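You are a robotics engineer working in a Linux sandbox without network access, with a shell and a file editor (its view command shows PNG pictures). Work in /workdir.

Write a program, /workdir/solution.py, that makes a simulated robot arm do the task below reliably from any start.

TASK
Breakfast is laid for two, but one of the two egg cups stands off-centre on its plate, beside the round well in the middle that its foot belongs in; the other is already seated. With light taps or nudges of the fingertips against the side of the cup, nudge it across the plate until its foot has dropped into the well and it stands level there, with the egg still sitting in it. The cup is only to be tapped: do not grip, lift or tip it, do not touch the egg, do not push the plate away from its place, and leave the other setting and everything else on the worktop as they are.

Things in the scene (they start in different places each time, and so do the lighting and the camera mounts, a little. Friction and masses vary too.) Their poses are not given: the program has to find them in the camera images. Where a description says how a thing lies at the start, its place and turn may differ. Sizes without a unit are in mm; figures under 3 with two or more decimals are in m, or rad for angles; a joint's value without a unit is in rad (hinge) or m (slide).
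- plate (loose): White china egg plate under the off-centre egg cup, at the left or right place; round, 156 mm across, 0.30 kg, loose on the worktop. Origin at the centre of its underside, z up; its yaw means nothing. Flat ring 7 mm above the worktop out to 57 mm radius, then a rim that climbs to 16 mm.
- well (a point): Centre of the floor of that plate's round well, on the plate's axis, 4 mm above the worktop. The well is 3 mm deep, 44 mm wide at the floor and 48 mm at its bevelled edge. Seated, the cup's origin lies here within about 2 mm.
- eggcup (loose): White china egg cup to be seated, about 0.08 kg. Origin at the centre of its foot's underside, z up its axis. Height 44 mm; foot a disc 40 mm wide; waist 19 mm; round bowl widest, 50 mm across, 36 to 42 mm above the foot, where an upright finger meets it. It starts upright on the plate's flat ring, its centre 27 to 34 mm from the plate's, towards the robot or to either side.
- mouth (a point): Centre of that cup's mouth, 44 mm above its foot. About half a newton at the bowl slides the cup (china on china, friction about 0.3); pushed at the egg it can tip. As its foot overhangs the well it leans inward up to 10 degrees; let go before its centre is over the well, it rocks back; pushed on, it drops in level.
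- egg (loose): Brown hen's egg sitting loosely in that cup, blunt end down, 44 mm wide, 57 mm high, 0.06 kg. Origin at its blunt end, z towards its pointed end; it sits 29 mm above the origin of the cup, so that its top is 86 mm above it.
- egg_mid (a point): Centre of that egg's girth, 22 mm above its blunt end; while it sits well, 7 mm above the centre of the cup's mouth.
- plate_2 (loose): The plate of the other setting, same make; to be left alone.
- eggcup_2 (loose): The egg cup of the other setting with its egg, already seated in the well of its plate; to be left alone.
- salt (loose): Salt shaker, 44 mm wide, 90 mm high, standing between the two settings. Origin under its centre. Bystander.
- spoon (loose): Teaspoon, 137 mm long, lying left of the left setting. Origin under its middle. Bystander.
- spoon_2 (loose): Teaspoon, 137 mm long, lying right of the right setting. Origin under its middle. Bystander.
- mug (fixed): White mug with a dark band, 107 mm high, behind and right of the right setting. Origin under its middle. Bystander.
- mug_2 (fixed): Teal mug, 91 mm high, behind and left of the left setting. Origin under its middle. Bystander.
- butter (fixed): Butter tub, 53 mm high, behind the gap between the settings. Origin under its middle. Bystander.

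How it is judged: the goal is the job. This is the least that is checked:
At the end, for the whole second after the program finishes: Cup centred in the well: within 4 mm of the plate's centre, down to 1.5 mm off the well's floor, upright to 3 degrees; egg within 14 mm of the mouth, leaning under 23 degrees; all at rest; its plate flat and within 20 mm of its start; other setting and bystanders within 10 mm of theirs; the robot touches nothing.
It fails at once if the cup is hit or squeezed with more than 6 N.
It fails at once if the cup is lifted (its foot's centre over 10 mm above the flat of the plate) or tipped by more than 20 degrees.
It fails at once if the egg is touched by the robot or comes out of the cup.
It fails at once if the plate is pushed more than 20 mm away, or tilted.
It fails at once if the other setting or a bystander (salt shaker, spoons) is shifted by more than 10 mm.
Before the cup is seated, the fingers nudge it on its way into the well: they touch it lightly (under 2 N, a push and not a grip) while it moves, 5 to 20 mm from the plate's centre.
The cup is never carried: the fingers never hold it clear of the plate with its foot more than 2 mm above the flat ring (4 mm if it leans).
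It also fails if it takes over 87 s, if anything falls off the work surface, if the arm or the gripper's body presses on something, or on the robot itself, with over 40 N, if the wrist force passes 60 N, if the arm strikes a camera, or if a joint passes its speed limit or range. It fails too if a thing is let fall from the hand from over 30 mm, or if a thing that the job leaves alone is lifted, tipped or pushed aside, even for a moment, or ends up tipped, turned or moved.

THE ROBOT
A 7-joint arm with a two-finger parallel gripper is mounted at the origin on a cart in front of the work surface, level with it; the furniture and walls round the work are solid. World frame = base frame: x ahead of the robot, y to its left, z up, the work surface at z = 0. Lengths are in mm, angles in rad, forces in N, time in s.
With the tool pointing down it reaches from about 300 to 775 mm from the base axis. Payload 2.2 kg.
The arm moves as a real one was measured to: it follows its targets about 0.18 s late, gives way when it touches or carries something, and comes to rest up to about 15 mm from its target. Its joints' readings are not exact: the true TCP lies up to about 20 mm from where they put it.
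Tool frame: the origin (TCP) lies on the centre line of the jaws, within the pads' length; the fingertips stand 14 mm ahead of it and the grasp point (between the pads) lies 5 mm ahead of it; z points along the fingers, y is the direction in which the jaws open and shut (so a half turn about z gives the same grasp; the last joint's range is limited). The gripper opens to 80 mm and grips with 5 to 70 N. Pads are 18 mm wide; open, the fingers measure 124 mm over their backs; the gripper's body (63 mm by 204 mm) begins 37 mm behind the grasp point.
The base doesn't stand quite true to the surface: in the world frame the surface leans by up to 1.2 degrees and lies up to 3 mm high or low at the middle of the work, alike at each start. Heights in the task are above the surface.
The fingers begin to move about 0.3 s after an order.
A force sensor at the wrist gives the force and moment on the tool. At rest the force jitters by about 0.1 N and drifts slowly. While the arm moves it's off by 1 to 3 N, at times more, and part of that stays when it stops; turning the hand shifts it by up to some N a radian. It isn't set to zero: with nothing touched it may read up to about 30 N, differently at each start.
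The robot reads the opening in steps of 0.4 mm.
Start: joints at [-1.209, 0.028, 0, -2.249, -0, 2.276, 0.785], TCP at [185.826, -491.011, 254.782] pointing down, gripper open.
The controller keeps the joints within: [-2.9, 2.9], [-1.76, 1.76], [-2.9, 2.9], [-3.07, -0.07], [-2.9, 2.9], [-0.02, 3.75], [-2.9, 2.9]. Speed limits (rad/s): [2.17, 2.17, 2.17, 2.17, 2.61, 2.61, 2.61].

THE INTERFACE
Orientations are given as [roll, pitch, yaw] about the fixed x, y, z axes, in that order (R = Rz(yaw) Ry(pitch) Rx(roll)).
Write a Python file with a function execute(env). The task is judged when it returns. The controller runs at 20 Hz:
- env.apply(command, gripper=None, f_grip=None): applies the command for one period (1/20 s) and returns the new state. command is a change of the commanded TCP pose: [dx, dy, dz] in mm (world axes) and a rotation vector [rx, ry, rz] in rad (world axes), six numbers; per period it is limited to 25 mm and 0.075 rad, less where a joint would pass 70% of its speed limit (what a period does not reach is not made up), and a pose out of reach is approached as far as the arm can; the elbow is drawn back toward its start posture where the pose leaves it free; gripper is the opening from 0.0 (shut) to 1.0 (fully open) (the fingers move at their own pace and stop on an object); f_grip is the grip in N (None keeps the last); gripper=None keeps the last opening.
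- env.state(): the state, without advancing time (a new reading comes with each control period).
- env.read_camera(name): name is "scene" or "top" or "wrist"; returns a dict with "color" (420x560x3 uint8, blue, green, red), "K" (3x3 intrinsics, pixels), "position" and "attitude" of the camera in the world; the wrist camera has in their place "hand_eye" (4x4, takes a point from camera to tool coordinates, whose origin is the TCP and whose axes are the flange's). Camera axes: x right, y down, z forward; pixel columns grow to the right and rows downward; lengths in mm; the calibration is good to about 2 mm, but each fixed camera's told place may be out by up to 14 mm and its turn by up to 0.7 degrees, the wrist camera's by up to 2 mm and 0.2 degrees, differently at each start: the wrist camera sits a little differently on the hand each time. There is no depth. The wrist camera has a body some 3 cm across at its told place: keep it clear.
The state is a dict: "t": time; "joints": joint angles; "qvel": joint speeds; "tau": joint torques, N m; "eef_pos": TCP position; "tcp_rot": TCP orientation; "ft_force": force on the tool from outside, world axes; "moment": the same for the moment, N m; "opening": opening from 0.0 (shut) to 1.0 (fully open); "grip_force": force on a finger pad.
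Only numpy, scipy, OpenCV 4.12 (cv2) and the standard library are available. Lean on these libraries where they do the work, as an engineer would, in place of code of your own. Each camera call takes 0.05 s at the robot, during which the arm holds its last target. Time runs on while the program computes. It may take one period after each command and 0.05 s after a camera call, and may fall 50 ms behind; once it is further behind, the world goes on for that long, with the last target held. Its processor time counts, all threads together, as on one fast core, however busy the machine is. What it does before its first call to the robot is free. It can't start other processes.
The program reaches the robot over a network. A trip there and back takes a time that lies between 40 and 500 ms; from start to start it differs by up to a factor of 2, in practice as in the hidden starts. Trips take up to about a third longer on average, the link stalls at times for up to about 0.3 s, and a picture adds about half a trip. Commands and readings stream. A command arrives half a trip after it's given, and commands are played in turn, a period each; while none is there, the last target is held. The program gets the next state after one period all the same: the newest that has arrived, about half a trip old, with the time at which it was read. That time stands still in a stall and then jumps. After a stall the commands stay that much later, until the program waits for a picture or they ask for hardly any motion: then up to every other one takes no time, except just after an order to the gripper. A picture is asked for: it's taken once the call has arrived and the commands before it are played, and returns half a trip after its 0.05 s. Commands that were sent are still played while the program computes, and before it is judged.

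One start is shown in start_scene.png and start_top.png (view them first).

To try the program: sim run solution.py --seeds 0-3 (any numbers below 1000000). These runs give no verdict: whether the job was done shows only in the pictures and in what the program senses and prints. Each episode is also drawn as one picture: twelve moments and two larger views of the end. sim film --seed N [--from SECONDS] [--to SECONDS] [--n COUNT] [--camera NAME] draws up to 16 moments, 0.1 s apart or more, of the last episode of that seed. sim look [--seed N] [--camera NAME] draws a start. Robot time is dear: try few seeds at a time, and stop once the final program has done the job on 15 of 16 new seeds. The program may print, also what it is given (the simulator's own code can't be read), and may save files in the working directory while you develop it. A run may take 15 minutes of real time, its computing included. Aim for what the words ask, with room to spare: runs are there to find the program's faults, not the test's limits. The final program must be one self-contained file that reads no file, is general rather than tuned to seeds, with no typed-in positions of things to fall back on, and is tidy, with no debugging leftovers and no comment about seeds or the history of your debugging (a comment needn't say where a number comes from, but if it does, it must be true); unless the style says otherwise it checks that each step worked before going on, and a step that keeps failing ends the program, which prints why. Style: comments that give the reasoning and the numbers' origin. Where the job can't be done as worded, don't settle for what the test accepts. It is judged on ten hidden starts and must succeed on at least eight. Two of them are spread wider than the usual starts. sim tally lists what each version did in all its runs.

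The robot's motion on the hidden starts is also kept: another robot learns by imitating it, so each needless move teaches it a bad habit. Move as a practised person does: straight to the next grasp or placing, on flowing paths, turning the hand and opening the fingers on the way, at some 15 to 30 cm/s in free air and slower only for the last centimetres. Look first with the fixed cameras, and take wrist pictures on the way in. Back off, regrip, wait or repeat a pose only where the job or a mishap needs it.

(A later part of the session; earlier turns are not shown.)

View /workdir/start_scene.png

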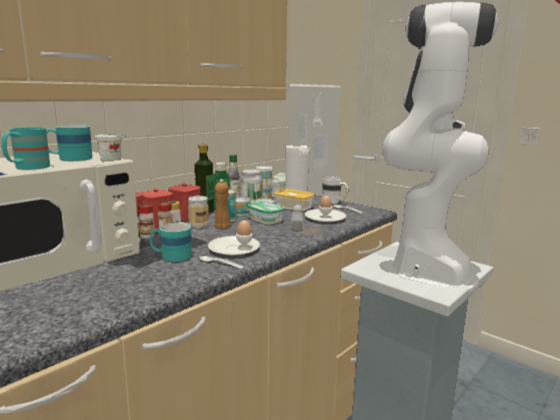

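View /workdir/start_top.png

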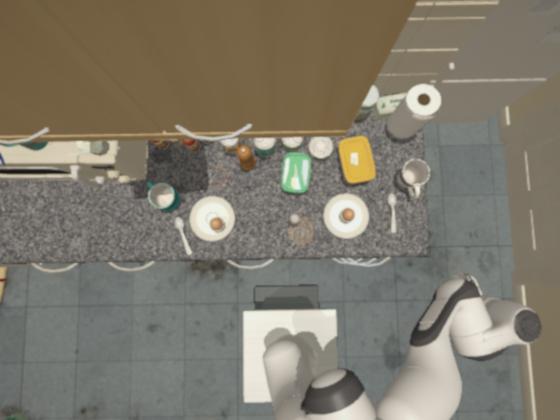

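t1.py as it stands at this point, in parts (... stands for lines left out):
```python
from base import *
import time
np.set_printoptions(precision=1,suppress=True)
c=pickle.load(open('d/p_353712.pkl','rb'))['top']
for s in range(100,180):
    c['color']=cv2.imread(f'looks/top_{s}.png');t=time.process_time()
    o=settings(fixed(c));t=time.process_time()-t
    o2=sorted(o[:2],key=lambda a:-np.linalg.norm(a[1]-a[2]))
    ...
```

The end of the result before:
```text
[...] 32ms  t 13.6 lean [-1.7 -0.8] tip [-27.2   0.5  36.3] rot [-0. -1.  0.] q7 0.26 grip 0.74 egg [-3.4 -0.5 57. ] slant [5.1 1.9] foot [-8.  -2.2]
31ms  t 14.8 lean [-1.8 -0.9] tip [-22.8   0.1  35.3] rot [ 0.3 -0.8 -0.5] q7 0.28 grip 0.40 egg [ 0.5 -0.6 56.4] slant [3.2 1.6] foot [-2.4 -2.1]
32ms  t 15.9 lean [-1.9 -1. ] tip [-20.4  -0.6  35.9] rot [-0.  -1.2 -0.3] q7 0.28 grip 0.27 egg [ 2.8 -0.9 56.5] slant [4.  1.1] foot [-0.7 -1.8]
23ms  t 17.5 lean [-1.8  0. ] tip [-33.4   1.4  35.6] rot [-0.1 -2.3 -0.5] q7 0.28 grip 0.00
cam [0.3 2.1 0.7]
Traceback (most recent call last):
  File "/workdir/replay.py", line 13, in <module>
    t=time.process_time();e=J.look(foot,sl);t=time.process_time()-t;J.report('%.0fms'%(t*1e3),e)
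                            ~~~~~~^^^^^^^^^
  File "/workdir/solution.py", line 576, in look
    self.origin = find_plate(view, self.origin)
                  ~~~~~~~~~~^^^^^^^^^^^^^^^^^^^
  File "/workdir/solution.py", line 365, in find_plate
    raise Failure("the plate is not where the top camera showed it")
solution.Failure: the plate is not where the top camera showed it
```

```bash
cd /workdir; python3 - <<'E'
s=open('solution.py').read()
def between(a,b,new):
    global s
    i=s.index(a);j=s.index(b,i) if b else len(s);s=s[:i]+new+s[j:]
between('def fit_plate','def fit_egg','''def fit_plate(view, origin, lean=None):
    """Refine the plate's origin on its rim; returns origin and lean. With no `lean` given, that
    is fitted too, which needs the well in view: it is concentric with the rim but lies lower."""
    def frame(x):
        return x[:3], Rotation.from_rotvec([x[3], x[4], 0.0]) if lean is None else lean

    def misfit(x):   # the last terms hold a fitted lean loosely to level
        local = view.seen_from(*frame(x))
        return np.r_[radii_at(local, rim, RIM_Z) - RIM_R, radii_at(local, well, WELL_Z) - WELL_R,
                     20 * x[3:]]

    guess = np.r_[origin, 0.0, 0.0] if lean is None else origin
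    well = np.zeros((0, 2))
    for reach, tolerance in ((14, 1.0), (6, 0.3), (5, 0.3)):
        local = view.seen_from(*frame(guess))
        rim = trace_circle(local, RIM_R, RIM_Z, reach, rim_response, 0.12)
        if len(rim) < 20:
            raise Failure("the wrist camera shows too little of the plate's rim")
        if lean is None and reach < 10:
            well = trace_circle(local, WELL_R, WELL_Z, 4.5, well_response, 0.06)
        fit = least_squares(misfit, guess, loss="cauchy", f_scale=tolerance, x_scale="jac",
                            max_nfev=15, ftol=1e-4)
        guess = fit.x
    if np.sum(np.abs(fit.fun[:len(rim)]) < 0.6) < 20:
        raise Failure("the outline in the wrist picture is not the plate's")
    return frame(guess)


''')
s=s.replace("fit_plate(view, self.origin, self.lean, 1 if first else 20)","fit_plate(view, self.origin, None if first else self.lean)")
s=s.replace("((28, 3.0), (14, 1.0), (6, 0.5))","((55, 8.0), (20, 2.0), (6, 0.5))")
open('solution.py','w').write(s)
E
OMP_NUM_THREADS=1 python3 replay.py eL327477 | tail -4; cat solution.py wrap.py > dev.py; sim run dev.py --seeds 110,112,123
```

```text
25ms  t 13.6 lean [-1.7 -0.4] tip [-27.7   0.4  36.2] rot [ 0.  -1.3  0. ] q7 0.26 grip 0.74 egg [-3.9 -0.5 57.1] slant [4.7 1.8] foot [-8.1 -2.2]
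26ms  t 14.8 lean [-1.7 -0.4] tip [-23.4   0.2  35.2] rot [ 0.2 -1.2 -0.5] q7 0.28 grip 0.40 egg [-0.2 -0.5 56.4] slant [2.8 1.7] foot [-2.7 -2. ]
24ms  t 15.9 lean [-1.7 -0.4] tip [-21.2  -0.4  35.8] rot [-0.2 -1.8 -0.4] q7 0.28 grip 0.27 egg [ 2.  -0.7 56.6] slant [3.4 1.2] foot [-1.  -1.8]
32ms  t 17.5 lean [-1.7 -0.4] tip [-32.6   1.7  35.9] rot [-0.2 -1.9 -0.5] q7 0.28 grip 0.00 egg [-0.9 -0.6 58.7] slant [ 2.2 -8.6] foot [-2.9  7.1]
seed 110: ran (13.8 s, 0.06 s of it while the program computed)
  peaks (forces smoothed over 0.04 s; joint_speed as a share of its limit): {'wrist_N': 1.2, 'joint_speed': 0.24}
  printed:
    cam [1.1 0.7 1.1]
    plate [ 483. -277.    8.] yaw -8 roll 0 f 1 clear 107
    look  t 3.0 lean [-1.6 -0.4] tip [-73.6   3.9 135. ] rot [2.1 1.2 0.4] q7 0.18 grip 0.00 egg [-30.8   0.   57.1] slant [0.8 2.3] foot [-31.6  -2. ]
    down  t 5.0 lean [-1.6 -0.4] tip [-65.1  -2.9  37. ] rot [ 0.1 -0.2  0.9] q7 0.20 grip 0.00 egg [-31.1   0.   58.3] slant [-0.9  0.5] foot [-30.3  -0.4]
    half  t 7.3 lean [-1.6 -0.4] tip [-29.5   0.5  40.8] rot [ 0.2  0.  -0.9] q7 0.30 grip 0.55 egg [-5.6  0.2 58.2] slant [11.3  0.7] foot [-15.6  -0.4]
    end   t 8.9 lean [-1.6 -0.4] tip [-15.4   0.4  37.6] rot [-0.1  0.1  0.2] q7 0.30 grip 0.61 egg [ 8.   0.5 57.3] slant [6.4 0.7] foot [ 2.3 -0.2]
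    free  t 10.4 lean [-1.6 -0.4] tip [-32.   -0.7  38.6] rot [ 0.1 -0.4 -0.7] q7 0.30 grip 0.00 egg [ 1.7 -0.  55.5] slant [-0.3  0.2] foot [ 2.  -0.2]
    away  t 12.3 lean [-1.6 -0.4] tip [-14.3   3.4 148.7] rot [-0.2 -0.   0.6] q7 0.31 grip 0.00 egg [ 1.6 -0.  54.9] slant [2.1 0.8] foot [-0.2 -0.8]
    log r327477
seed 112: ran (6.52 s, 0.05 s of it while the program computed)
  peaks (forces smoothed over 0.04 s; joint_speed as a share of its limit): {'wrist_N': 1.31, 'joint_speed': 0.23}
  printed:
    cam [ 0.1 -0.3  0.1]
    Stopped: no egg
    log r331665
seed 123: ran (12.87 s)
  peaks (forces smoothed over 0.04 s; joint_speed as a share of its limit): {'wrist_N': 1.09, 'joint_speed': 0.66}
  printed:
    cam [0.5 1.  0.7]
    plate [ 441. -140.    7.] yaw -51 roll 20 f 1 clear 11
    look  t 3.2 lean [-1.1 -1.1] tip [-62.9  14.  136.4] rot [-0.2  2.2  0.8] q7 0.49 grip 0.00 egg [-33.8  -0.   57.5] slant [-0.4  1.9] foot [-33.5  -1.7]
    down  t 5.0 lean [-1.1 -1.1] tip [-64.   -1.3  42.5] rot [-0.2  0.1  0.8] q7 -0.57 grip 0.00 egg [-33.6   0.2  58.9] slant [-0.2  0.8] foot [-33.4  -0.5]
    half  t 7.2 lean [-1.1 -1.1] tip [-28.4   0.4  41.5] rot [-0.3 -0.2 -0.7] q7 -0.40 grip 0.16 egg [-4.  -0.4 58.2] slant [9.2 0.1] foot [-12.1  -0.5]
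    end   t 8.6 lean [-1.1 -1.1] tip [-18.8   3.4  36.9] rot [0.8 0.2 0.2] q7 -0.38 grip 0.41 egg [ 4.7  1.7 56.4] slant [2.  1.2] foot [2.9 0.7]
    free  t 9.7 lean [-1.1 -1.1] tip [-29.   -2.1  39. ] rot [-0.9 -0.3  0.3] q7 -0.40 grip 0.00 egg [ 2.7  0.4 55.9] slant [-0.1  0.7] foot [ 2.8 -0.2]
    away  t 11.5 lean [-1.1 -1.1] tip [-12.1  -2.8 146.2] rot [ 0.7  0.  -0.1] q7 0.45 grip 0.00 egg [ 2.3  0.2 54.1] slant [-0.2  1.9] foot [ 2.5 -1.5]
    log r339712
seed 110 drawn, picture: /workdir/pics/film_9_110.png
seed 112 drawn, picture: /workdir/pics/film_9_112.png
seed 123 drawn, picture: /workdir/pics/film_9_123.png
3 run
```

```bash
cd /workdir; python3 show.py r331665 r339712 r327477
```

View /workdir/m.png

View /workdir/pics/film_9_123.png

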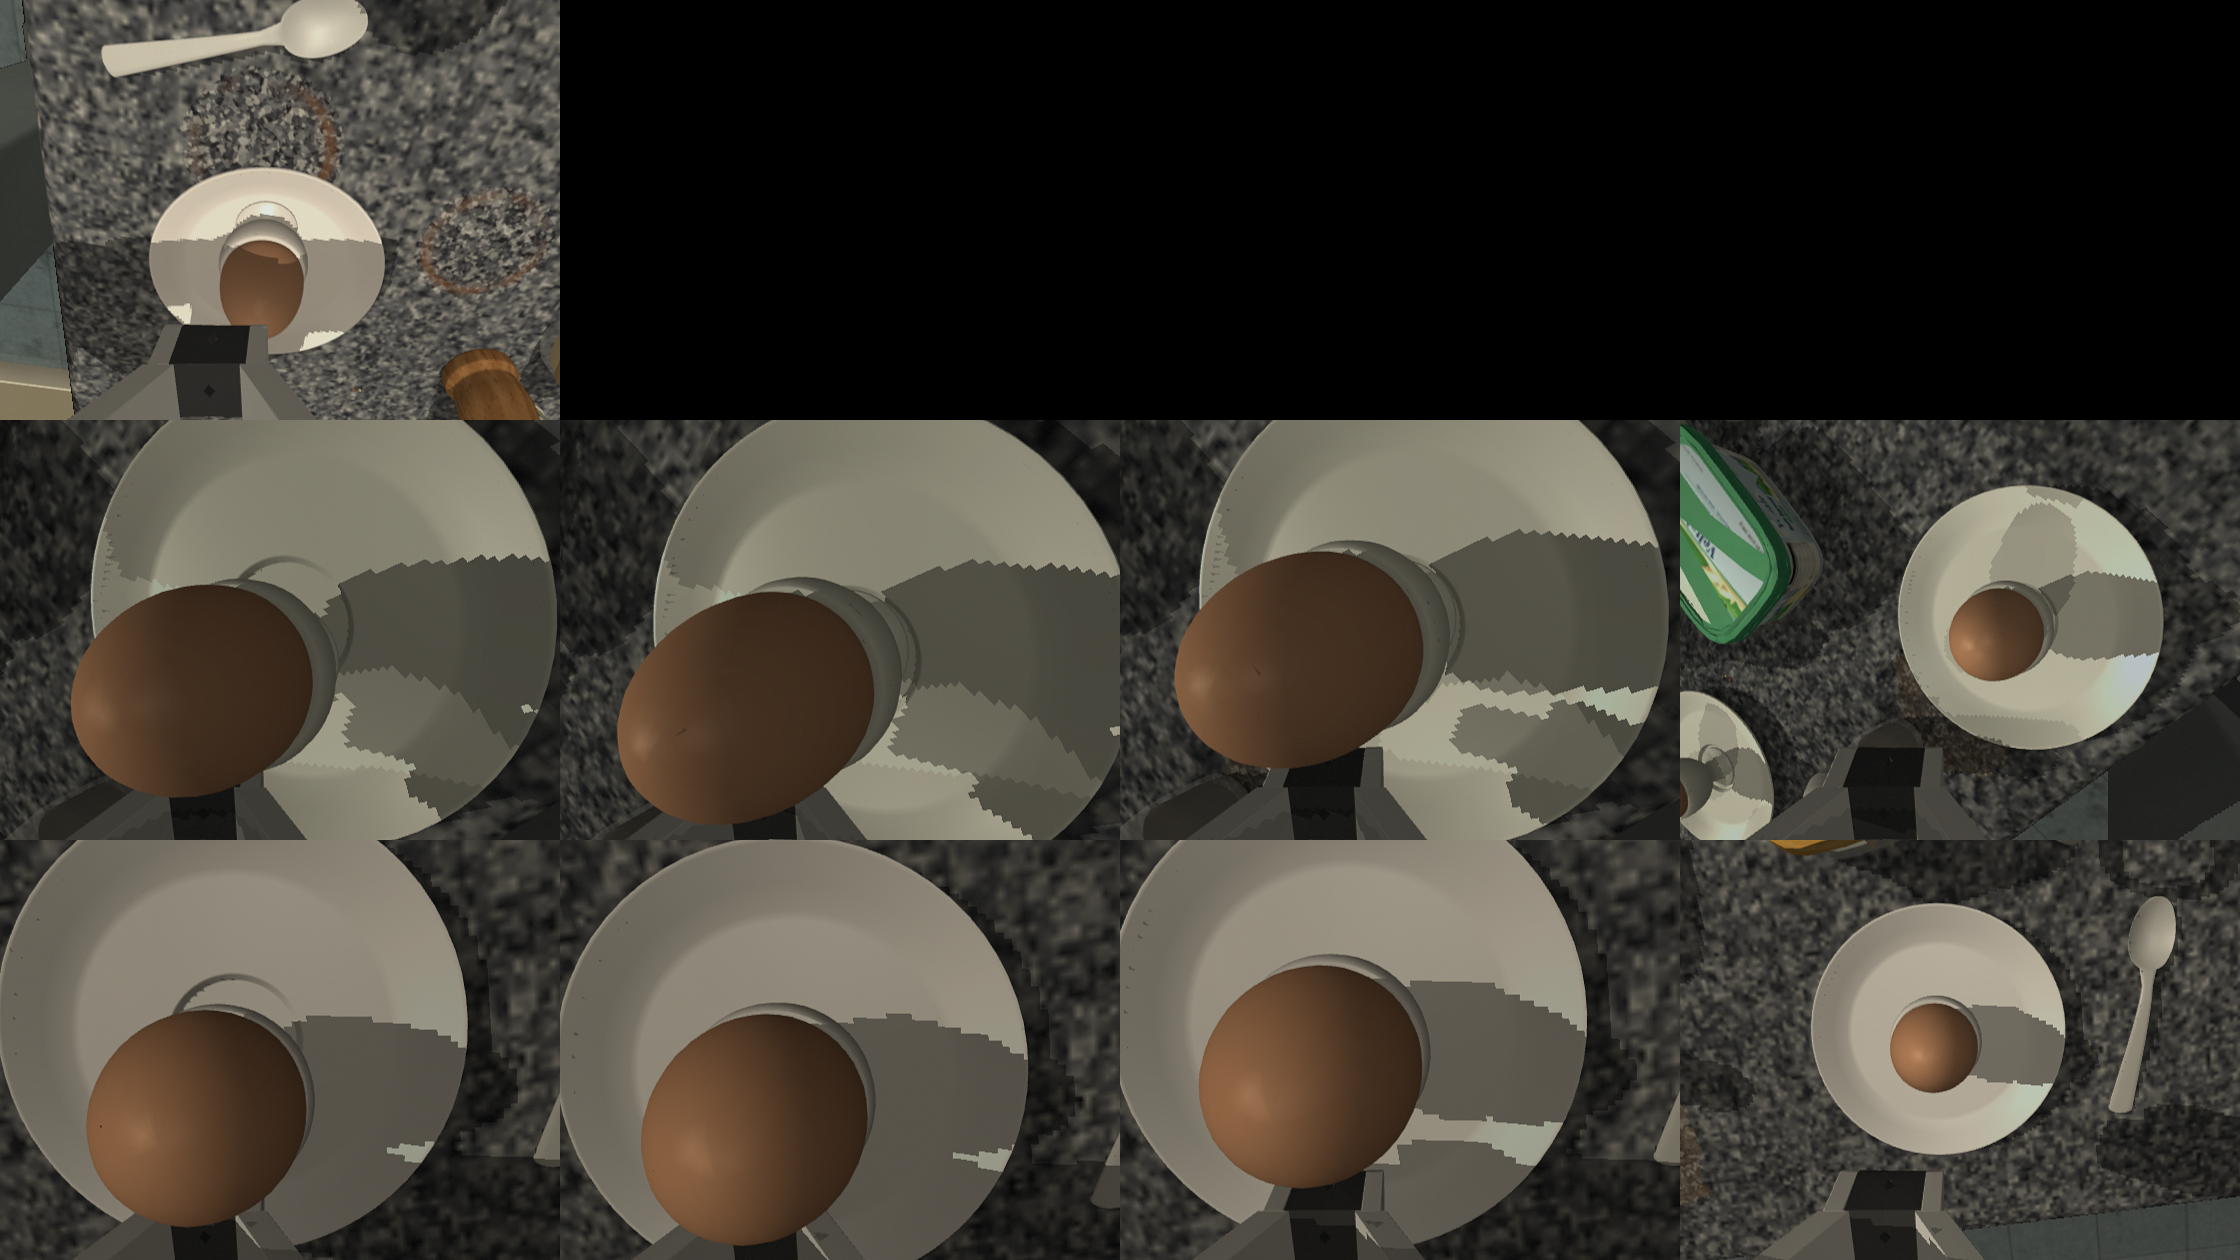

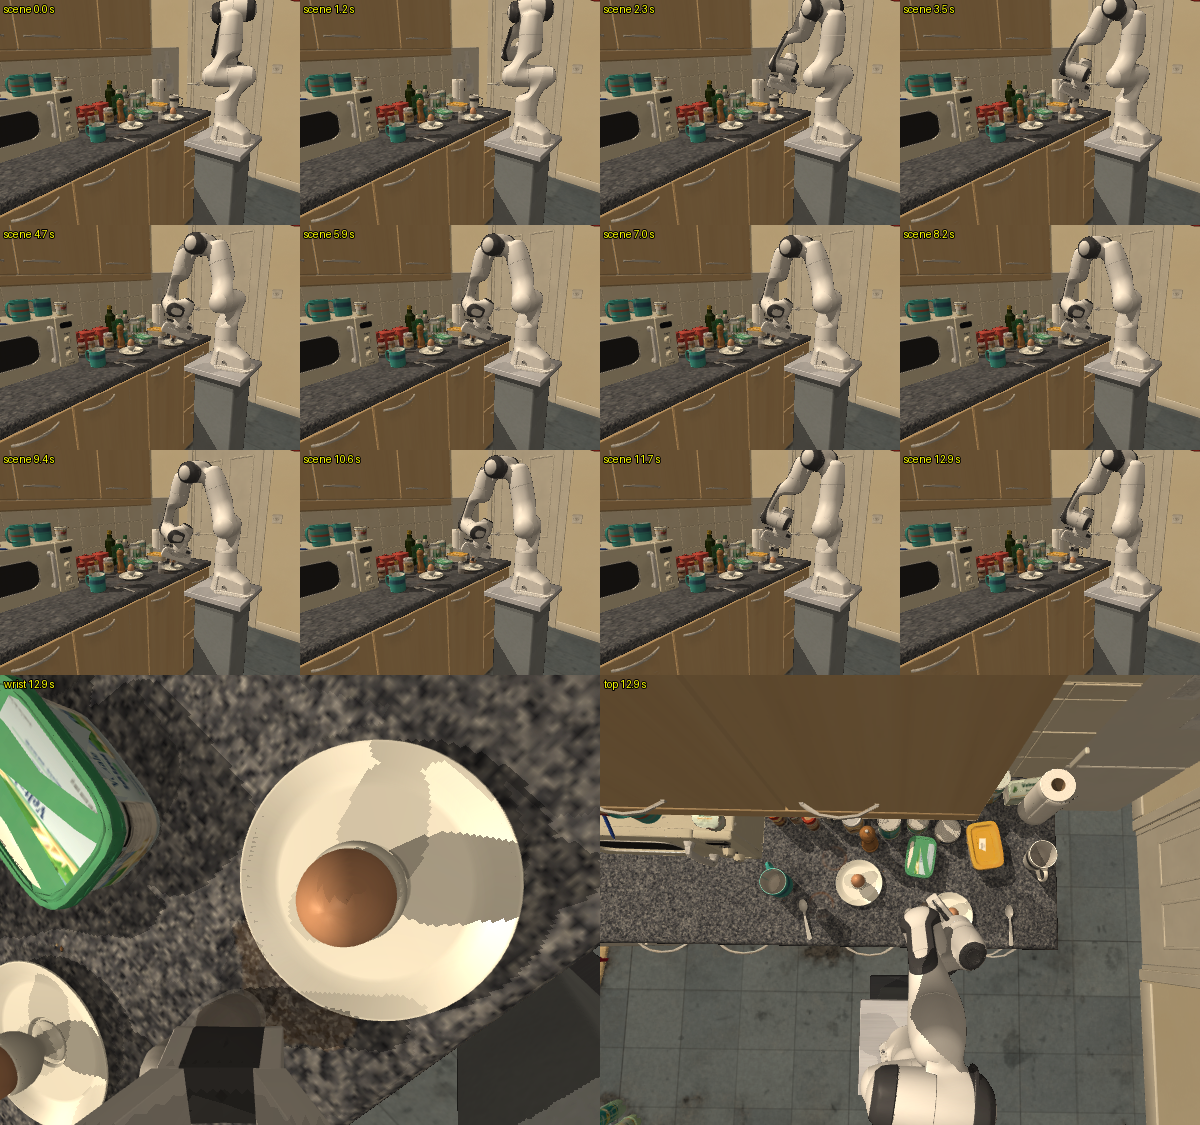

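```bash
cd /workdir; cp solution.py old2.py; python3 - <<'E'
s=open('solution.py').read()
def between(a,b,new):
    global s
    i=s.index(a);j=s.index(b,i) if b else len(s);s=s[:i]+new+s[j:]
between('"""Nudge the','def heading','''"""Nudge the off-centre egg cup into the well of its plate.

The top camera finds the two settings and what stands near them. The shut fingertips come down
behind the cup and nudge it twice with their flat side: most of the way, then into the well. A
flat face drives a round cup along its normal, so the hand's heading steers, and small sideways
errors of the arm matter little. Every close move is measured against the plate in a wrist
picture, which cancels the errors of the joint readings and of the top camera.

Lengths are in mm, angles in rad, times in s. The "plate frame" has its origin at the centre of
the plate's underside, z along its axis, x and y as near to the world's as its lean allows.
"""
import cv2
import numpy as np
from scipy import ndimage
from scipy.interpolate import BPoly
from scipy.optimize import least_squares
from scipy.spatial.transform import Rotation, Slerp

# ---- Sizes from the task description; heights are above the worktop.
RIM_R, RIM_Z = 78.0, 16.0
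WELL_R, WELL_Z = 23.0, 5.5         # middle of the well's bevel, which shows as a dark ring
BOWL_R = 25.0
EGG_R, EGG_TIP = 22.0, 35.0        # radius at the girth; height from the girth to the pointed end
GIRTH_ABOVE_FOOT = 51.0            # the egg's seat 29 + its girth 22
GIRTH_Z = 7.0 + GIRTH_ABOVE_FOOT   # with the cup on the plate's flat ring
SALT_R, SALT_H = 22.0, 90.0
WHITE_MUG_H, TEAL_MUG_H, TUB_H = 107.0, 91.0, 53.0
TIP_AHEAD, PAD_HALF = 14.0, 9.0    # fingertips ahead of the TCP; half a pad's width
BODY_BEHIND, BODY_HALF_LENGTH = 32.0, 102.0

# ---- The hand, as measured by touching a mug and the cup with it.
BODY_HALF_WIDTH = 21.0             # its lower part is slimmer than the 63 mm overall
SHOULDER = 15.6                    # the finger widens this far above its tip

# ---- The nudge. Pushed at its bowl, the cup tips over the edge of the well until its rim comes
# up against the finger's shoulder, so the height of the tips sets how far it can lean (measured:
# 7 degrees at 37 mm, 13 at 41, 18 at 45). Below 35.5 the shoulder would start under the rim.
PUSH_Z = 38.0
PUSH_RISE = 1.5         # the hand was seen to ride up by 1 to 3 mm in the first nudge
TILT = np.radians(10)   # leans the hand back, so that its body clears the egg by about 8 mm
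TOUCH = 23.0            # measured: tips' leading edge behind the foot's centre, cup upright
TOUCH_LEANING = 17.5    # the same with the rim against the shoulder
OFF_SEAM = 3.0          # the cup meets one finger, this far from the seam between the two
STANDOFF = 10.0         # gap to the cup on coming down; the arm arrives within about 5 mm
HALFWAY = 13.0          # the foot's distance from the centre after the first nudge
OVERRUN = 0.5           # the foot drops in from 4 mm short of the centre and stops 2 mm past it
PAD_FORCE_LIMIT = 1.3   # N; the reading is half the force on the cup, which is normally 0.5-1.5 N
LOOK_Z = 145.0          # tips over the highest mug, even with the arm's 20 mm of error
ROOM = 8.0              # wanted between the hand's body and its neighbours
ATTEMPTS = 4

PERIOD = 0.05
AIR_SPEED, NEAR_SPEED, RELEASE_SPEED, PUSH_SPEED = 290.0, 180.0, 50.0, 28.0   # peaks, mm/s
TURN_SPEED = 1.2        # rad/s; the controller allows 1.5
CENTRE = np.zeros(3)


class Mishap(Exception):
    """A step that did not work; the text says why."""


''')
s=s.replace("Failure(","Mishap(")
between('def survey','def strongest','''def survey(view):
    """From the top picture: the plate to work on (in the world) and, relative to that plate, its
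    cup and points on the tops of the things round it."""
    def worktop(z):   # all that the arm can reach ahead of itself, in cells of 3 mm
        return view.plan(np.array([490.0, 0.0, z]), 290, 660, 3.0)

    def disc(centre, radius, height):
        spokes = heading(np.linspace(0, 2 * np.pi, 32, endpoint=False))
        return flat(centre) + up(height) + radius * np.vstack([spokes, spokes / 2])

    def on_tub(colours):   # the green butter tub and the yellow one beside it
        blue, green, red = np.moveaxis(colours, -1, 0)
        return (green > 1.25 * red) | (green > 1.8 * blue)

    points, colours = worktop(RIM_Z)
    score = ring_score(lightness(colours), (RIM_R - 6) / 3, (RIM_R + 6) / 3, 0.35)
    settings = [(flat(plate), egg_blob(view, flat(plate))) for plate in peaks(score, points, 0.7)]
    settings = [setting for setting in settings if setting[1] is not None][:2]
    if len(settings) < 2:
        raise Mishap("the top camera does not show two plates with an egg on each")
    (other, _), (plate, cup) = sorted(settings, key=lambda setting: np.linalg.norm(setting[1]))
    tops = [disc(other, BOWL_R, GIRTH_Z + EGG_TIP)]

    def off_plates(points):
        distances = [np.linalg.norm((points - p)[..., :2], axis=-1) for p in (plate, other)]
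        return np.minimum(*distances) > RIM_R + SALT_R

    points, colours = worktop(TUB_H)
    tops.append(points[on_tub(colours) & off_plates(points)][::3])

    # The salt's cap is a small light disc between the settings; so are the labels on the tubs.
    # A spoon's bowl may score as well as the cap, so close runners-up count as salt too.
    points, colours = worktop(SALT_H)
    light, free = lightness(colours), off_plates(points)
    left = points[..., 1] > max(plate[1], other[1]) + 60
    right = points[..., 1] < min(plate[1], other[1]) - 60
    near_tub = ndimage.uniform_filter(on_tub(colours).astype(float), 17) > 0.05
    score = ring_score(ndimage.gaussian_filter(light, 0.8), 10 / 3, 24 / 3, 0.3)
    score *= free & ~(left | right | near_tub)
    tops += [disc(salt, SALT_R, SALT_H) for salt in peaks(score, points, 0.93 * score.max())]

    # A mug's rim is a light ring of about 42 mm radius. Its handle may point anywhere; it is
    # allowed 35 mm more, from 12 mm below the rim.
    score = ring_score(light, 41 / 3, 53 / 3, 0.25) * free
    for side, height in ((right, WHITE_MUG_H), (left, TEAL_MUG_H)):
        for mug in peaks(score * side, points, max(0.5, 0.85 * (score * side).max())):
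            tops += [disc(mug, 45, height), disc(mug, 80, height - 12)]
    return plate, cup, np.vstack(tops) - plate


''')
between('class Arm:',None,'''class Arm:
    """Streams poses to the robot, fingers shut. Friction alone would leave the TCP some 7 mm off,
    on a side that changes whenever a joint reverses, so each target is sent ahead by the stretch
    that the springs need to overcome it. What is left is measured at every stop."""

    def __init__(self, env):
        self.env = env
        self.pose = self.measured()                     # where the TCP is meant to be
        self.joints = np.array(env.state()["joints"])   # the same in joint angles
        self.sliding = np.zeros(7)                      # each joint's friction, from -1 to 1
        self.lead = np.zeros(6)                         # target less pose, due to that friction

    def measured(self):
        state = self.env.state()
        return np.array(state["eef_pos"]), Rotation.from_euler("xyz", state["tcp_rot"])

    def rehearse(self, poses):
        """The joint angles that `poses` would take the arm through."""
        joints = [self.joints]
        for before, after in zip([self.pose] + poses, poses):
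            joints.append(joints[-1] + joint_step(joints[-1], difference(before, after))[0])
        return np.array(joints)

    def paced(self, poses):
        """The same path, slowed if a joint would pass half its speed limit. That happens when the
        hand lines up with the forearm, and beyond 70 % the controller would leave the path."""
        haste = np.max(abs(np.diff(self.rehearse(poses), axis=0)) / (0.5 * JOINT_SPEEDS * PERIOD))
        if haste <= 1:
            return poses
        positions, rotations = zip(self.pose, *poses)
        ticks = np.arange(len(positions))
        finer = np.linspace(0, ticks[-1], int(np.ceil(haste * len(ticks))))[1:]
        return list(zip(interpolate(finer, ticks, np.array(positions)),
                        Slerp(ticks, Rotation.concatenate(rotations))(finer)))

    def follow(self, poses, force_limit=np.inf):
        """Go through `poses`, one a period; stop early if a pad feels more than `force_limit`."""
        for pose in self.paced(poses):
            change = difference(self.pose, pose)
            step, J = joint_step(self.joints, change)
            self.joints = self.joints + step
            # Friction changes sides over 4 mrad of travel, and in no fewer than five periods.
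            self.sliding = np.clip(self.sliding + np.clip(step / 0.002, -0.4, 0.4), -1, 1)
            springs = JOINT_SPRINGS + J.T @ TCP_SPRINGS @ J
            lead = J @ np.linalg.solve(springs, FRICTION * self.sliding) * METRES
            state = self.env.apply(change + lead - self.lead, gripper=0.0, f_grip=5.0)
            self.pose, self.lead = pose, lead
            if state["grip_force"] > force_limit:
                break

    def move(self, poses, speed, ramp, force_limit=np.inf):
        self.follow(curve([self.pose] + poses, speed, ramp), force_limit)

    def settle(self):
        """Wait out the arm's lag of 0.18 s."""
        self.follow([self.pose] * 4)

    def look(self):
        """A wrist picture at rest. Later moves count from the pose measured with it."""
        self.settle()
        shot = self.env.read_camera("wrist")
        self.pose = self.measured()
        return shot


# ======================================================================== the job

class Posture:
    """How the hand is held for a push from `cup` to the centre, in the plate frame.

    roll    about the push direction; lifts one end of the hand's body over a neighbour
    facing  +1 with the camera ahead, over the cup; -1 with the hand turned half round, for
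            pushes that the last joint can't reach otherwise. The fingers then hide the cup.
    """

    def __init__(self, cup, roll, facing):
        self.roll, self.facing = roll, facing
        yaw = np.arctan2(-cup[1], -cup[0])
        self.ahead, self.left = heading(yaw), heading(yaw + np.pi / 2)
        self.rot = (Rotation.from_euler("ZYX", [yaw, -TILT, np.pi + roll])
                    * Rotation.from_euler("z", 0 if facing > 0 else np.pi))
        # How far behind the cup the tips must be, at LOOK_Z, for the camera to see the plate.
        self.look_behind = 15.0 if facing > 0 else -30.0

    def tcp(self, cup, behind, z):
        """The TCP for the tips' leading edge `behind` the cup's axis at height `z`. The hand
        rolls about the shoulder; the shoulder's low side then meets the rim first, some 6 mm to
        the side, and the hand is raised to make up for that."""
        shoulder = (flat(cup) - (behind + SHOULDER * np.sin(TILT)) * self.ahead
                    + up(z + SHOULDER * np.cos(TILT) + 6 * abs(np.tan(self.roll))))
        return shoulder - self.rot.apply([self.facing * PAD_HALF, OFF_SEAM, TIP_AHEAD - SHOULDER])

    def clearance(self, cup, tops):
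        """Least gap between the hand's body and the points `tops` over the whole push."""
        gaps = []
        for behind in np.linspace(TOUCH + STANDOFF, TOUCH_LEANING - np.linalg.norm(cup), 4):
            x, y, z = self.rot.inv().apply(tops - self.tcp(cup, behind, PUSH_Z)).T
            outside = np.c_[abs(x) - BODY_HALF_WIDTH, abs(y) - BODY_HALF_LENGTH, z + BODY_BEHIND]
            gaps.append(outside.max(axis=1).min())
        return min(gaps)


def choose_posture(cup, tops, facing):
    """The least roll, up to 20 degrees, that leaves ROOM round the hand; else the roomiest."""
    rolls = sorted(np.radians(np.arange(-20, 21, 2.5)), key=abs)
    return max((Posture(cup, roll, facing) for roll in rolls),
               key=lambda posture: min(posture.clearance(cup, tops), ROOM))


class Job:
    def __init__(self, env):
        self.origin, self.foot, self.tops = survey(top_view(env))   # the foot: in the plate frame
        self.lean = Rotation.identity()   # of the plate frame
        self.slant = np.zeros(3)          # of the cup: the level part of its axis
        self.egg_slant = np.zeros(3)      # of the egg in the cup, taken before the first touch
        self.camera_offset = None
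        self.posture = None
        self.touched = False
        self.low = False                  # whether the fingers are down beside the cup
        self.arm = Arm(env)

    def pose(self, cup, behind, z=PUSH_Z):
        """World pose of the TCP for the fingertips at a place given in the plate frame."""
        return (self.origin + self.lean.apply(self.posture.tcp(cup, behind, z)),
                self.lean * self.posture.rot)

    def miss(self, cup, behind):
        """Where the hand is relative to such a place at PUSH_Z: ahead, left and up."""
        error = self.lean.inv().apply(self.arm.pose[0] - self.pose(cup, behind)[0])
        return error @ self.posture.ahead, error @ self.posture.left, error[2]

    def look(self):
        """Update the plate and, if it shows, the cup from a wrist picture; says whether it did."""
        on_hand = camera_on_hand(self.arm.look())
        first = self.camera_offset is None
        offset = camera_offset(on_hand) if first else self.camera_offset
        pos, rot = self.arm.pose
        camera = on_hand.K, rot * on_hand.rot, pos + rot.apply(on_hand.pos + offset)
        view = View(without_fingers(on_hand), *camera)
        rough = self.origin if self.low else find_plate(view, self.origin)
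        self.origin, self.lean = fit_plate(view, rough, None if first else self.lean)
        self.camera_offset = offset
        if self.low and self.posture.facing < 0:
            return False

        view = View(on_hand.image, *camera).seen_from(self.origin, self.lean)
        expected = self.foot + GIRTH_ABOVE_FOOT * self.slant + up(GIRTH_Z)
        girth, slant = fit_egg(view, expected, self.slant + self.egg_slant)
        if not self.touched:
            self.egg_slant = slant
        self.slant = slant - self.egg_slant
        self.foot = flat(girth) - GIRTH_ABOVE_FOOT * self.slant
        return True

    def seated(self):
        """A foot caught on the well's edge is over 4 mm off centre and leans by over 4.3 degrees
        (3 mm in 40). The egg can be nearly central even so, which is why both are tested."""
        return np.linalg.norm(self.foot) < 4.5 and np.linalg.norm(self.slant) < np.radians(3)

    def fly_in(self):
        """Swing over the cup, turning the hand and shutting the fingers on the way, and look."""
        for facing in (1, -1):
            self.posture = choose_posture(self.foot, self.tops, facing)
            way = arc(self.arm.pose, self.pose(self.foot, self.posture.look_behind, LOOK_Z))
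            down = curve([way[-1], self.pose(self.foot, TOUCH + STANDOFF)], NEAR_SPEED, 0.6)
            # The margin is for the aim, which the top camera gives to some 10 degrees.
            if abs(self.arm.rehearse(way + down)[:, 6]).max() < LAST_JOINT_LIMIT - 0.28:
                break
        self.arm.follow(way)
        self.look()

    def come_down(self):
        """Down behind the cup, with the sideways part of the move done above the egg."""
        self.posture = choose_posture(self.foot, self.tops, self.posture.facing)
        gap = TOUCH + STANDOFF
        self.low = True
        self.arm.move([self.pose(self.foot, gap + 4, LOOK_Z), self.pose(self.foot, gap + 2, 100),
                       self.pose(self.foot, gap)], NEAR_SPEED, 0.6)
        self.look()
        if np.linalg.norm(self.miss(self.foot, gap)) > 10:
            raise Mishap("the hand did not get to its place behind the cup")

    def nudge(self, overrun):
        """Push the cup to HALFWAY, correct the aim, and push it to `overrun` past the centre."""
        if not self.touched:
            self.posture = Posture(self.foot, self.posture.roll, self.posture.facing)
        self.touched = True
        ahead, left = self.posture.ahead, self.posture.left
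        # Doubling this point makes up the errors of height and line before the cup is reached.
        lead_in = [self.pose(self.foot, TOUCH + 4)] * 2
        aim = overrun * ahead
        if np.linalg.norm(self.foot) > HALFWAY + 5:
            self.foot, self.slant = -HALFWAY * ahead, np.radians(9) * ahead
            self.arm.move(lead_in + [self.pose(self.foot, TOUCH_LEANING, PUSH_Z - PUSH_RISE)],
                          PUSH_SPEED, 0.3, PAD_FORCE_LIMIT)
            lead_in = []
            if self.look():
                if self.slant @ ahead > np.radians(15):
                    raise Mishap("the cup tips instead of sliding")
                # The bowl goes along with the finger, so keep to where it now sits on it.
                bowl = (self.foot + GIRTH_ABOVE_FOOT * self.slant) @ left
                aim = aim + np.clip(self.miss(CENTRE, 0)[1] - bowl, -4, 4) * left
        self.arm.move(lead_in + [self.pose(aim, TOUCH_LEANING)], PUSH_SPEED, 0.3, PAD_FORCE_LIMIT)
        self.foot, self.slant = CENTRE, np.zeros(3)

    def let_go(self):
        """Draw back so that the cup settles, and look at it: from above if the fingers hide it."""
        if self.posture.facing > 0:
            self.arm.move([self.pose(CENTRE, TOUCH + STANDOFF)], RELEASE_SPEED, 0.3)
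        else:
            self.rise(self.posture.look_behind)
        self.look()

    def rise(self, behind=TOUCH + STANDOFF):
        """Up to LOOK_Z, first drawing back if the tips are still under the bowl."""
        if not self.low:
            return
        back = max(TOUCH + STANDOFF + 6, -self.miss(self.foot, 0)[0])
        self.arm.move([self.pose(self.foot, back)] * 2 + [self.pose(self.foot, back, LOOK_Z)] * 2
                      + [self.pose(self.foot, behind, LOOK_Z)], NEAR_SPEED, 0.6)
        self.low = False

    def attempt(self, overrun):
        if not self.low:
            self.fly_in()
            self.come_down()
        if not self.seated():
            self.nudge(overrun)
            self.let_go()

    def run(self):
        """Returns why the cup is not seated, or None if it is."""
        for count in range(ATTEMPTS):
            try:
                self.attempt(OVERRUN + count)
            except Mishap as mishap:
                trouble = str(mishap)
                self.rise()
            else:
                if self.seated():
                    trouble = None
                    break
                off = np.linalg.norm(self.foot)
                trouble = (f"the cup's foot is {off:.1f} mm off centre and it leans by "
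                           f"{np.degrees(np.linalg.norm(self.slant)):.1f} degrees")
                # Merely short, it needs another nudge from where the hand is; else a new side.
                if -self.foot @ self.posture.ahead < off * np.cos(np.radians(25)):
                    self.rise()
            print(f"Attempt {count + 1} failed: {trouble}.")
        self.rise()
        self.arm.settle()
        return trouble


def execute(env):
    try:
        trouble = Job(env).run()
    except Mishap as mishap:
        trouble = str(mishap)
    print("The cup stands level in its well." if trouble is None else f"Gave up: {trouble}.")
''')
s=s.replace("LAST_JOINT_LIMIT = 2.9\n","LAST_JOINT_LIMIT = 2.9\nJOINT_SPEEDS = np.array([2.17] * 4 + [2.61] * 3)\n")
s=s.replace("zip(np.transpose([np.interp(done * along[-1], along, axis) for axis in path.T]),","zip(interpolate(done * along[-1], along, path),")
s=s.replace("def progress(",'''def interpolate(at, marks, points):
    return np.transpose([np.interp(at, marks, axis) for axis in points.T])


def progress(''')
s=s.replace('''Returns the centre of its girth
    and its slant (the level part of its axis), or None if too little of it shows. The egg hides
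    the white cup, but it rides on the cup's axis and leans with it."""''','''Returns the centre of its girth
    and its slant (the level part of its axis). The egg hides most of the white cup, but it rides
    on the cup's axis and leans with it."""''')
s=s.replace('''        if found.sum() < 36:
            return None
''','''        if found.sum() < 28:
            raise Mishap("the wrist camera shows too little of the egg")
''').replace('''< 1.0) < 36:
        return None
''','''< 1.0) < 28:
        raise Mishap("the outline in the wrist picture is not the egg's")
''')
open('solution.py','w').write(s)
w=open('wrap.py').read()
if '_look' not in w:
  w+='''
_look=Job.look
def _rep(self):
    seen=False
    try:
        seen=_look(self);return seen
    finally:
        p=self.posture;A=np.array([p.ahead,p.left]);s=self.arm.env.state()
        if not self.low: print("plate",self.origin.round(),"lean",np.degrees(self.lean.as_rotvec()[:2]).round(1),"yaw %.0f roll %.1f f %d clear %.0f"%(np.degrees(np.arctan2(p.ahead[1],p.ahead[0])),np.degrees(p.roll),p.facing,p.clearance(self.foot,self.tops)),"cam",None if self.camera_offset is None else self.camera_offset.round(1))
        print(" t %.1f"%s["t"],"tip",(np.array(self.miss(CENTRE,0))+[0,0,PUSH_Z]).round(1),"q5-7",s["joints"][4:].round(1),"grip %.2f"%s["grip_force"],*(("| egg",(A@(self.foot+51*self.slant)).round(1),"z %.1f"%_z[0],"slant",np.degrees(A@self.slant).round(1),"own",np.degrees(A@self.egg_slant).round(1),"foot",(A@self.foot).round(1)) if seen else ()))
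Job.look=_rep
_fe=fit_egg;_z=[0]
def fit_egg(*a):
    r=_fe(*a);_z[0]=r[0][2];return r
'''
  open('wrap.py','w').write(w)
E
cat > bench2.py <<'E'
from bench import Env,x
import solution as S,numpy as np,pickle,cv2,sys,kin
from solution import *
from multiprocessing import Pool
cam=pickle.load(open('d/p_353712.pkl','rb'))['top']
# hand surface points (tool frame): fingers, body with its rounded edge
H=[(sx*w,y,z) for sx in(-1,1) for w,z in((9,14),(9,6),(10.7,-2),(10.7,-10),(11,-20)) for y in np.linspace(-14,14,9)]
Bd=np.array([(sx*w,y,z) for sx in(-1,1) for w,z in((15,-32),(17.6,-34.7),(20,-39),(21,-50)) for y in np.linspace(-60,60,41)]);H=np.array(H)
def eggd(P):
    r=np.hypot(P[:,0],P[:,1]);h=P[:,2]-58;ph=np.linspace(-.3,np.pi/2,40)
    return np.hypot(r[:,None]-22*np.cos(ph),h[:,None]-np.where(ph>0,35,22)*np.sin(ph)).min()
def trial(s):
    rng=np.random.default_rng(s);e=Env(rng);c=dict(cam,color=cv2.imread(f'looks/top_{s}.png'));rc=e.read_camera
    e.read_camera=lambda n:c if n=='top' else rc(n)
    J=Job(e);O=J.origin.copy();F=J.foot.copy();J.origin=O+rng.uniform(-22,22,3)*[1,1,.4];J.foot=F+rng.uniform(-3,3,3)*[1,1,0];out=[];marks=[];qd=[];ap=e.apply
    def apply(*a,**k): r=ap(*a,**k);qd.append(e.qd);return r
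    e.apply=apply
    def look():
        J.arm.look();J.origin=O;marks.append(len(e.tr))
        if not J.touched: J.foot=F
        if len(marks)==2: out.extend(J.miss(F,33))
        if len(marks)==3: out.extend(J.miss(J.foot,17.5))
        return not(J.low and J.posture.facing<0)
    J.look=look;J.run();T=np.array(e.tr);p=J.posture
    tips=np.array([[ (t[:3,3]-J.pose(CENTRE,0)[0])@a for a in(p.ahead,p.left,up(1))] for t in T]);k=marks[2]+tips[marks[2]:marks[2]+40,0].argmax();kk=marks[2]+np.argmax(tips[marks[2]:,2]>40);k=marks[2]+tips[marks[2]:kk,0].argmax()
    out.extend(tips[k]-[-17,0,0]);kc=marks[1]+np.argmax(tips[marks[1]:,0]>-np.linalg.norm(F)-23);out.append(tips[kc,2])
    g=lambda ts,Q,c:min(eggd(Q@t[:3,:3].T+t[:3,3]-O-c) for t in ts)
    HB=np.vstack([H,Bd]);kr=k+np.argmax(tips[k:,2]>4)
    out+=[g(T[marks[0]:marks[1]],HB,F),g(T[kc-1:kc],Bd,F),g(T[kr:],HB,up(-3)-2*p.ahead),tips[kr,0]]
    out+=[abs(np.array(e.qs)[:,6]).max(),(abs(np.diff(qd,axis=0))/JOINT_SPEEDS*20).max(),len(T)/20,np.degrees(p.roll),p.facing,p.clearance(F,J.tops),s]
    return out
if __name__=='__main__':
    np.set_printoptions(suppress=True,linewidth=220,precision=1)
    with Pool(4) as P: R=np.array(P.map(trial,range(100,180)))
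    print('down uvz| half uvz| end uvz| zc | egg: down body rise, u at rise | q7 spd T roll f clear')
    for f in(np.mean,np.std,np.min,np.max): print(f(R,0))
    print(R[(R[:,-4]!=0)|(R[:,-3]<0)|(abs(R[:,:9]).max(1)>3.5)])
E
time OMP_NUM_THREADS=1 python3 bench2.py
```

```text
down uvz| half uvz| end uvz| zc | egg: down body rise, u at rise | q7 spd T roll f clear
[ -0.4  -0.2  -0.3   0.6   0.1  -0.6   0.1   0.3   0.1   0.9  12.2  10.2  11.9 -35.5   1.2   0.4  13.   -0.5   0.4  45.3 139.5]
[ 1.2  1.   1.1  1.2  1.3  0.9  1.   1.1  0.3  1.   1.3  0.6  2.1  1.9  0.5  0.3  4.9  6.   0.9 29.4 23.1]
[ -4.5  -3.2  -4.2  -0.9  -4.2  -4.2  -3.8  -2.3  -0.6  -4.9   8.9   9.3   1.5 -39.4   0.8   0.2  10.1 -20.   -1.    4.  100. ]
[  2.1   2.2   5.    6.    5.7   2.7   2.6   3.5   0.7   3.7  14.5  12.2  16.7 -30.4   2.9   2.4  49.3  17.5   1.  108.5 179. ]
[[ -0.2  -0.4  -2.1  -0.7   0.8   0.9   0.1   0.7  -0.5   1.4   9.8   9.6   8.6 -31.2   0.8   0.2  12.1   0.   -1.   62.5 100. ]
 [ -0.7  -0.1   0.2   0.1   0.7   0.1   1.8  -0.1   0.1   0.2  12.2  11.   13.  -35.9   0.8   0.3  11.6 -12.5  -1.    8.7 102. ]
 [ -0.9  -1.5  -0.7   1.2   1.3  -0.3  -0.6   0.1  -0.    0.8  12.2   9.8   9.9 -32.6   0.8   0.3  11.8   0.   -1.   56.8 104. ]
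 [ -0.1  -1.3  -0.7  -0.3   1.   -0.1   1.4   1.1  -0.2   0.8  10.6  10.1  11.2 -33.9   0.8   0.2  11.8   0.   -1.   34.4 112. ]
 [  0.9   0.1   0.1   0.1   0.1  -0.9   0.    0.2   0.2   1.2  11.3  11.4   9.8 -36.3   2.    0.5  11.9 -15.    1.   10.4 113. ]
 [ -0.7  -0.2  -0.4   0.1   0.3  -1.3   0.2   0.6   0.4   0.3  12.9  11.4  10.5 -36.5   2.    0.5  13.4 -17.5   1.   10.9 116. ]
 [ -1.9  -1.9   0.9   3.6  -1.7  -0.8  -3.1   2.   -0.2   1.4  13.9  10.5  12.6 -35.6   1.2   0.5  13.2   7.5  -1.   11.3 117. ]
 [ -0.8  -1.1  -0.1   1.2   0.9   0.1  -0.    0.2  -0.1   1.   12.6   9.3  13.6 -36.3   0.8   0.2  12.1   0.   -1.   24.3 119. ]
 [  1.1   0.1   0.1  -0.7  -1.   -1.1   0.2  -0.6   0.4   1.1  11.1  12.2   9.3 -35.1   1.8   0.5  12.3 -15.    1.    8.2 120. ]
 [ -1.7  -1.5  -1.2   1.5   0.6  -0.3   2.3  -0.5   0.    1.   14.2  10.    9.5 -32.3   0.9   0.3  11.9   0.   -1.   49.5 122. ]
 [  1.3  -1.9   0.1   0.   -0.4  -1.4   0.1  -0.4   0.3   0.7  10.6  12.   11.7 -35.5   1.    0.4  15.4  17.5   1.    9.7 123. ]
 [ -0.1  -0.2  -4.2  -0.2  -0.2   2.7   1.5   0.8  -0.3   3.7  11.1  11.3  10.9 -33.7   0.8   0.2  11.9   0.   -1.   23.2 125. ]
 [ -1.8   0.5  -0.6   4.   -1.6   1.4  -0.2  -1.5  -0.2   2.1  12.3  10.3  14.7 -37.4   1.7   0.4  11.3   0.    1.   57.  129. ]
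 [ -0.2  -0.6  -0.6   0.7   0.8  -0.6   1.1   0.1  -0.1  -0.4  11.5  10.4  10.3 -33.    0.8   0.2  12.2  12.5  -1.    8.8 131. ]
 [ -0.8  -1.1   0.7   1.    0.2  -1.6   0.2   2.2  -0.1  -0.5  11.2  10.2  15.  -38.    1.9   0.5  11.8 -15.    1.    9.4 134. ]
 [  0.8  -0.4  -1.9   0.2   0.7   0.3   0.6   0.8  -0.1   0.6  10.8  11.4  13.6 -36.4   0.9   0.3  11.4  12.5   1.    4.  135. ]
 [ -1.6  -1.6  -0.9   0.5   0.1  -0.2  -2.2   0.7   0.2   1.   13.9  10.2   9.2 -32.    0.9   0.3  12.1   7.5  -1.   12.8 136. ]
 [ -0.3   0.5  -0.6   0.7   5.7  -0.9  -0.4   3.5   0.5   1.4  12.7   9.5  11.2 -35.3   0.8   0.3  11.9   0.    1.   68.8 137. ]
 [ -4.4  -3.    5.    1.3  -1.6  -4.2   2.2  -1.2  -0.5  -4.9   9.5  10.4   1.5 -30.4   2.9   2.4  21.8 -20.    1.    8.4 138. ]
 [ -0.5  -0.8  -0.6   0.9   0.2   1.5   0.7   0.9  -0.3   2.4  10.3  10.8  11.  -33.7   0.8   0.3  11.9   0.   -1.   21.5 139. ]
 [ -2.2  -3.2   0.2   0.5   1.2  -0.2   1.   -0.1   0.1   1.2  14.5   9.4  11.2 -34.    0.9   0.3  12.2   0.   -1.   36.3 140. ]
 [ -1.3   0.3   1.7   2.6  -4.2  -1.1  -0.8   2.   -0.5   0.9  13.5  10.2  11.4 -34.8   1.6   0.5  16.1   0.   -1.   35.5 141. ]
 [ -0.4  -0.7  -0.4   0.3   0.4   0.3   0.8   0.3  -0.    1.4  12.    9.5  11.4 -34.1   0.8   0.2  11.8   0.   -1.   47.1 145. ]
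 [ -0.7  -0.3  -0.3   0.6   0.7   0.1   0.5  -0.1   0.1   1.6  13.    9.8  10.3 -33.    1.    0.3  11.9   0.   -1.   18.1 146. ]
 [ -4.5   0.2  -0.5   6.    0.4  -1.1  -2.7  -0.3  -0.    1.6  13.5  11.4  11.2 -35.5   0.9   1.5  18.1   0.    1.   30.4 149. ]
 [ -2.1  -2.    0.3  -0.2   1.2  -0.4   1.1  -0.    0.1   1.1  14.4   9.5   9.1 -31.8   1.    0.4  11.8   0.   -1.   81.3 150. ]
 [ -0.5  -0.1  -2.1   0.1  -0.4   0.8   0.7   0.4  -0.    1.9  12.   10.5  10.5 -33.3   0.8   0.2  11.8   0.   -1.   19.9 154. ]
 [  1.   -1.7   1.2  -0.8   0.7  -1.3   0.2   0.4   0.5   0.8  11.1  10.7  14.6 -38.2   1.    0.4  15.7  15.    1.   11.6 161. ]
 [ -1.4  -0.8  -2.3   0.4   0.7  -0.   -0.2   0.2   0.1   0.4  13.8   9.5   9.  -31.8   0.9   0.3  11.7   0.   -1.   58.3 164. ]
 [ -1.6   0.4   0.7   4.1  -3.4  -1.4  -1.8   1.9   0.4   1.   13.8  10.6  12.6 -35.3   1.4   0.4  12.2   0.   -1.   50.1 166. ]
 [  0.1  -0.8  -2.1  -0.8   1.    0.8   1.    1.2  -0.3   1.6  10.2  10.3  10.2 -32.9   0.8   0.2  11.8   0.   -1.   32.3 167. ]
 [  0.3   0.8  -0.7  -0.4  -0.3  -0.3   1.8  -0.3   0.1   0.5  11.1  11.2  12.9 -35.9   2.5   0.4  14.2 -20.    1.    6.9 170. ]
 [ -1.4  -1.2  -0.7  -0.    1.   -0.2   0.8  -0.6   0.    0.6  13.5  10.    8.3 -31.1   0.8   0.3  11.7   0.   -1.   97.5 171. ]
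 [ -1.5  -0.1  -0.    0.1   0.6  -0.7   2.6  -1.2   0.1   1.   13.8  10.6  10.2 -33.    1.    0.4  11.5   0.   -1.   21.8 175. ]
 [ -0.2   0.   -0.9   0.1  -0.2  -1.3  -3.8   0.8  -0.4   0.7  12.6  10.4  12.7 -36.    0.9   0.3  22.6   0.    1.   30.6 177. ]
 [ -0.2  -1.2  -0.6  -0.1   0.7   0.9   1.5   1.2  -0.3   1.9  10.7  10.7  11.  -33.7   0.8   0.3  11.9   0.   -1.   68.6 179. ]]

real	0m23.037s
user	1m21.029s
sys	0m0.592s
```

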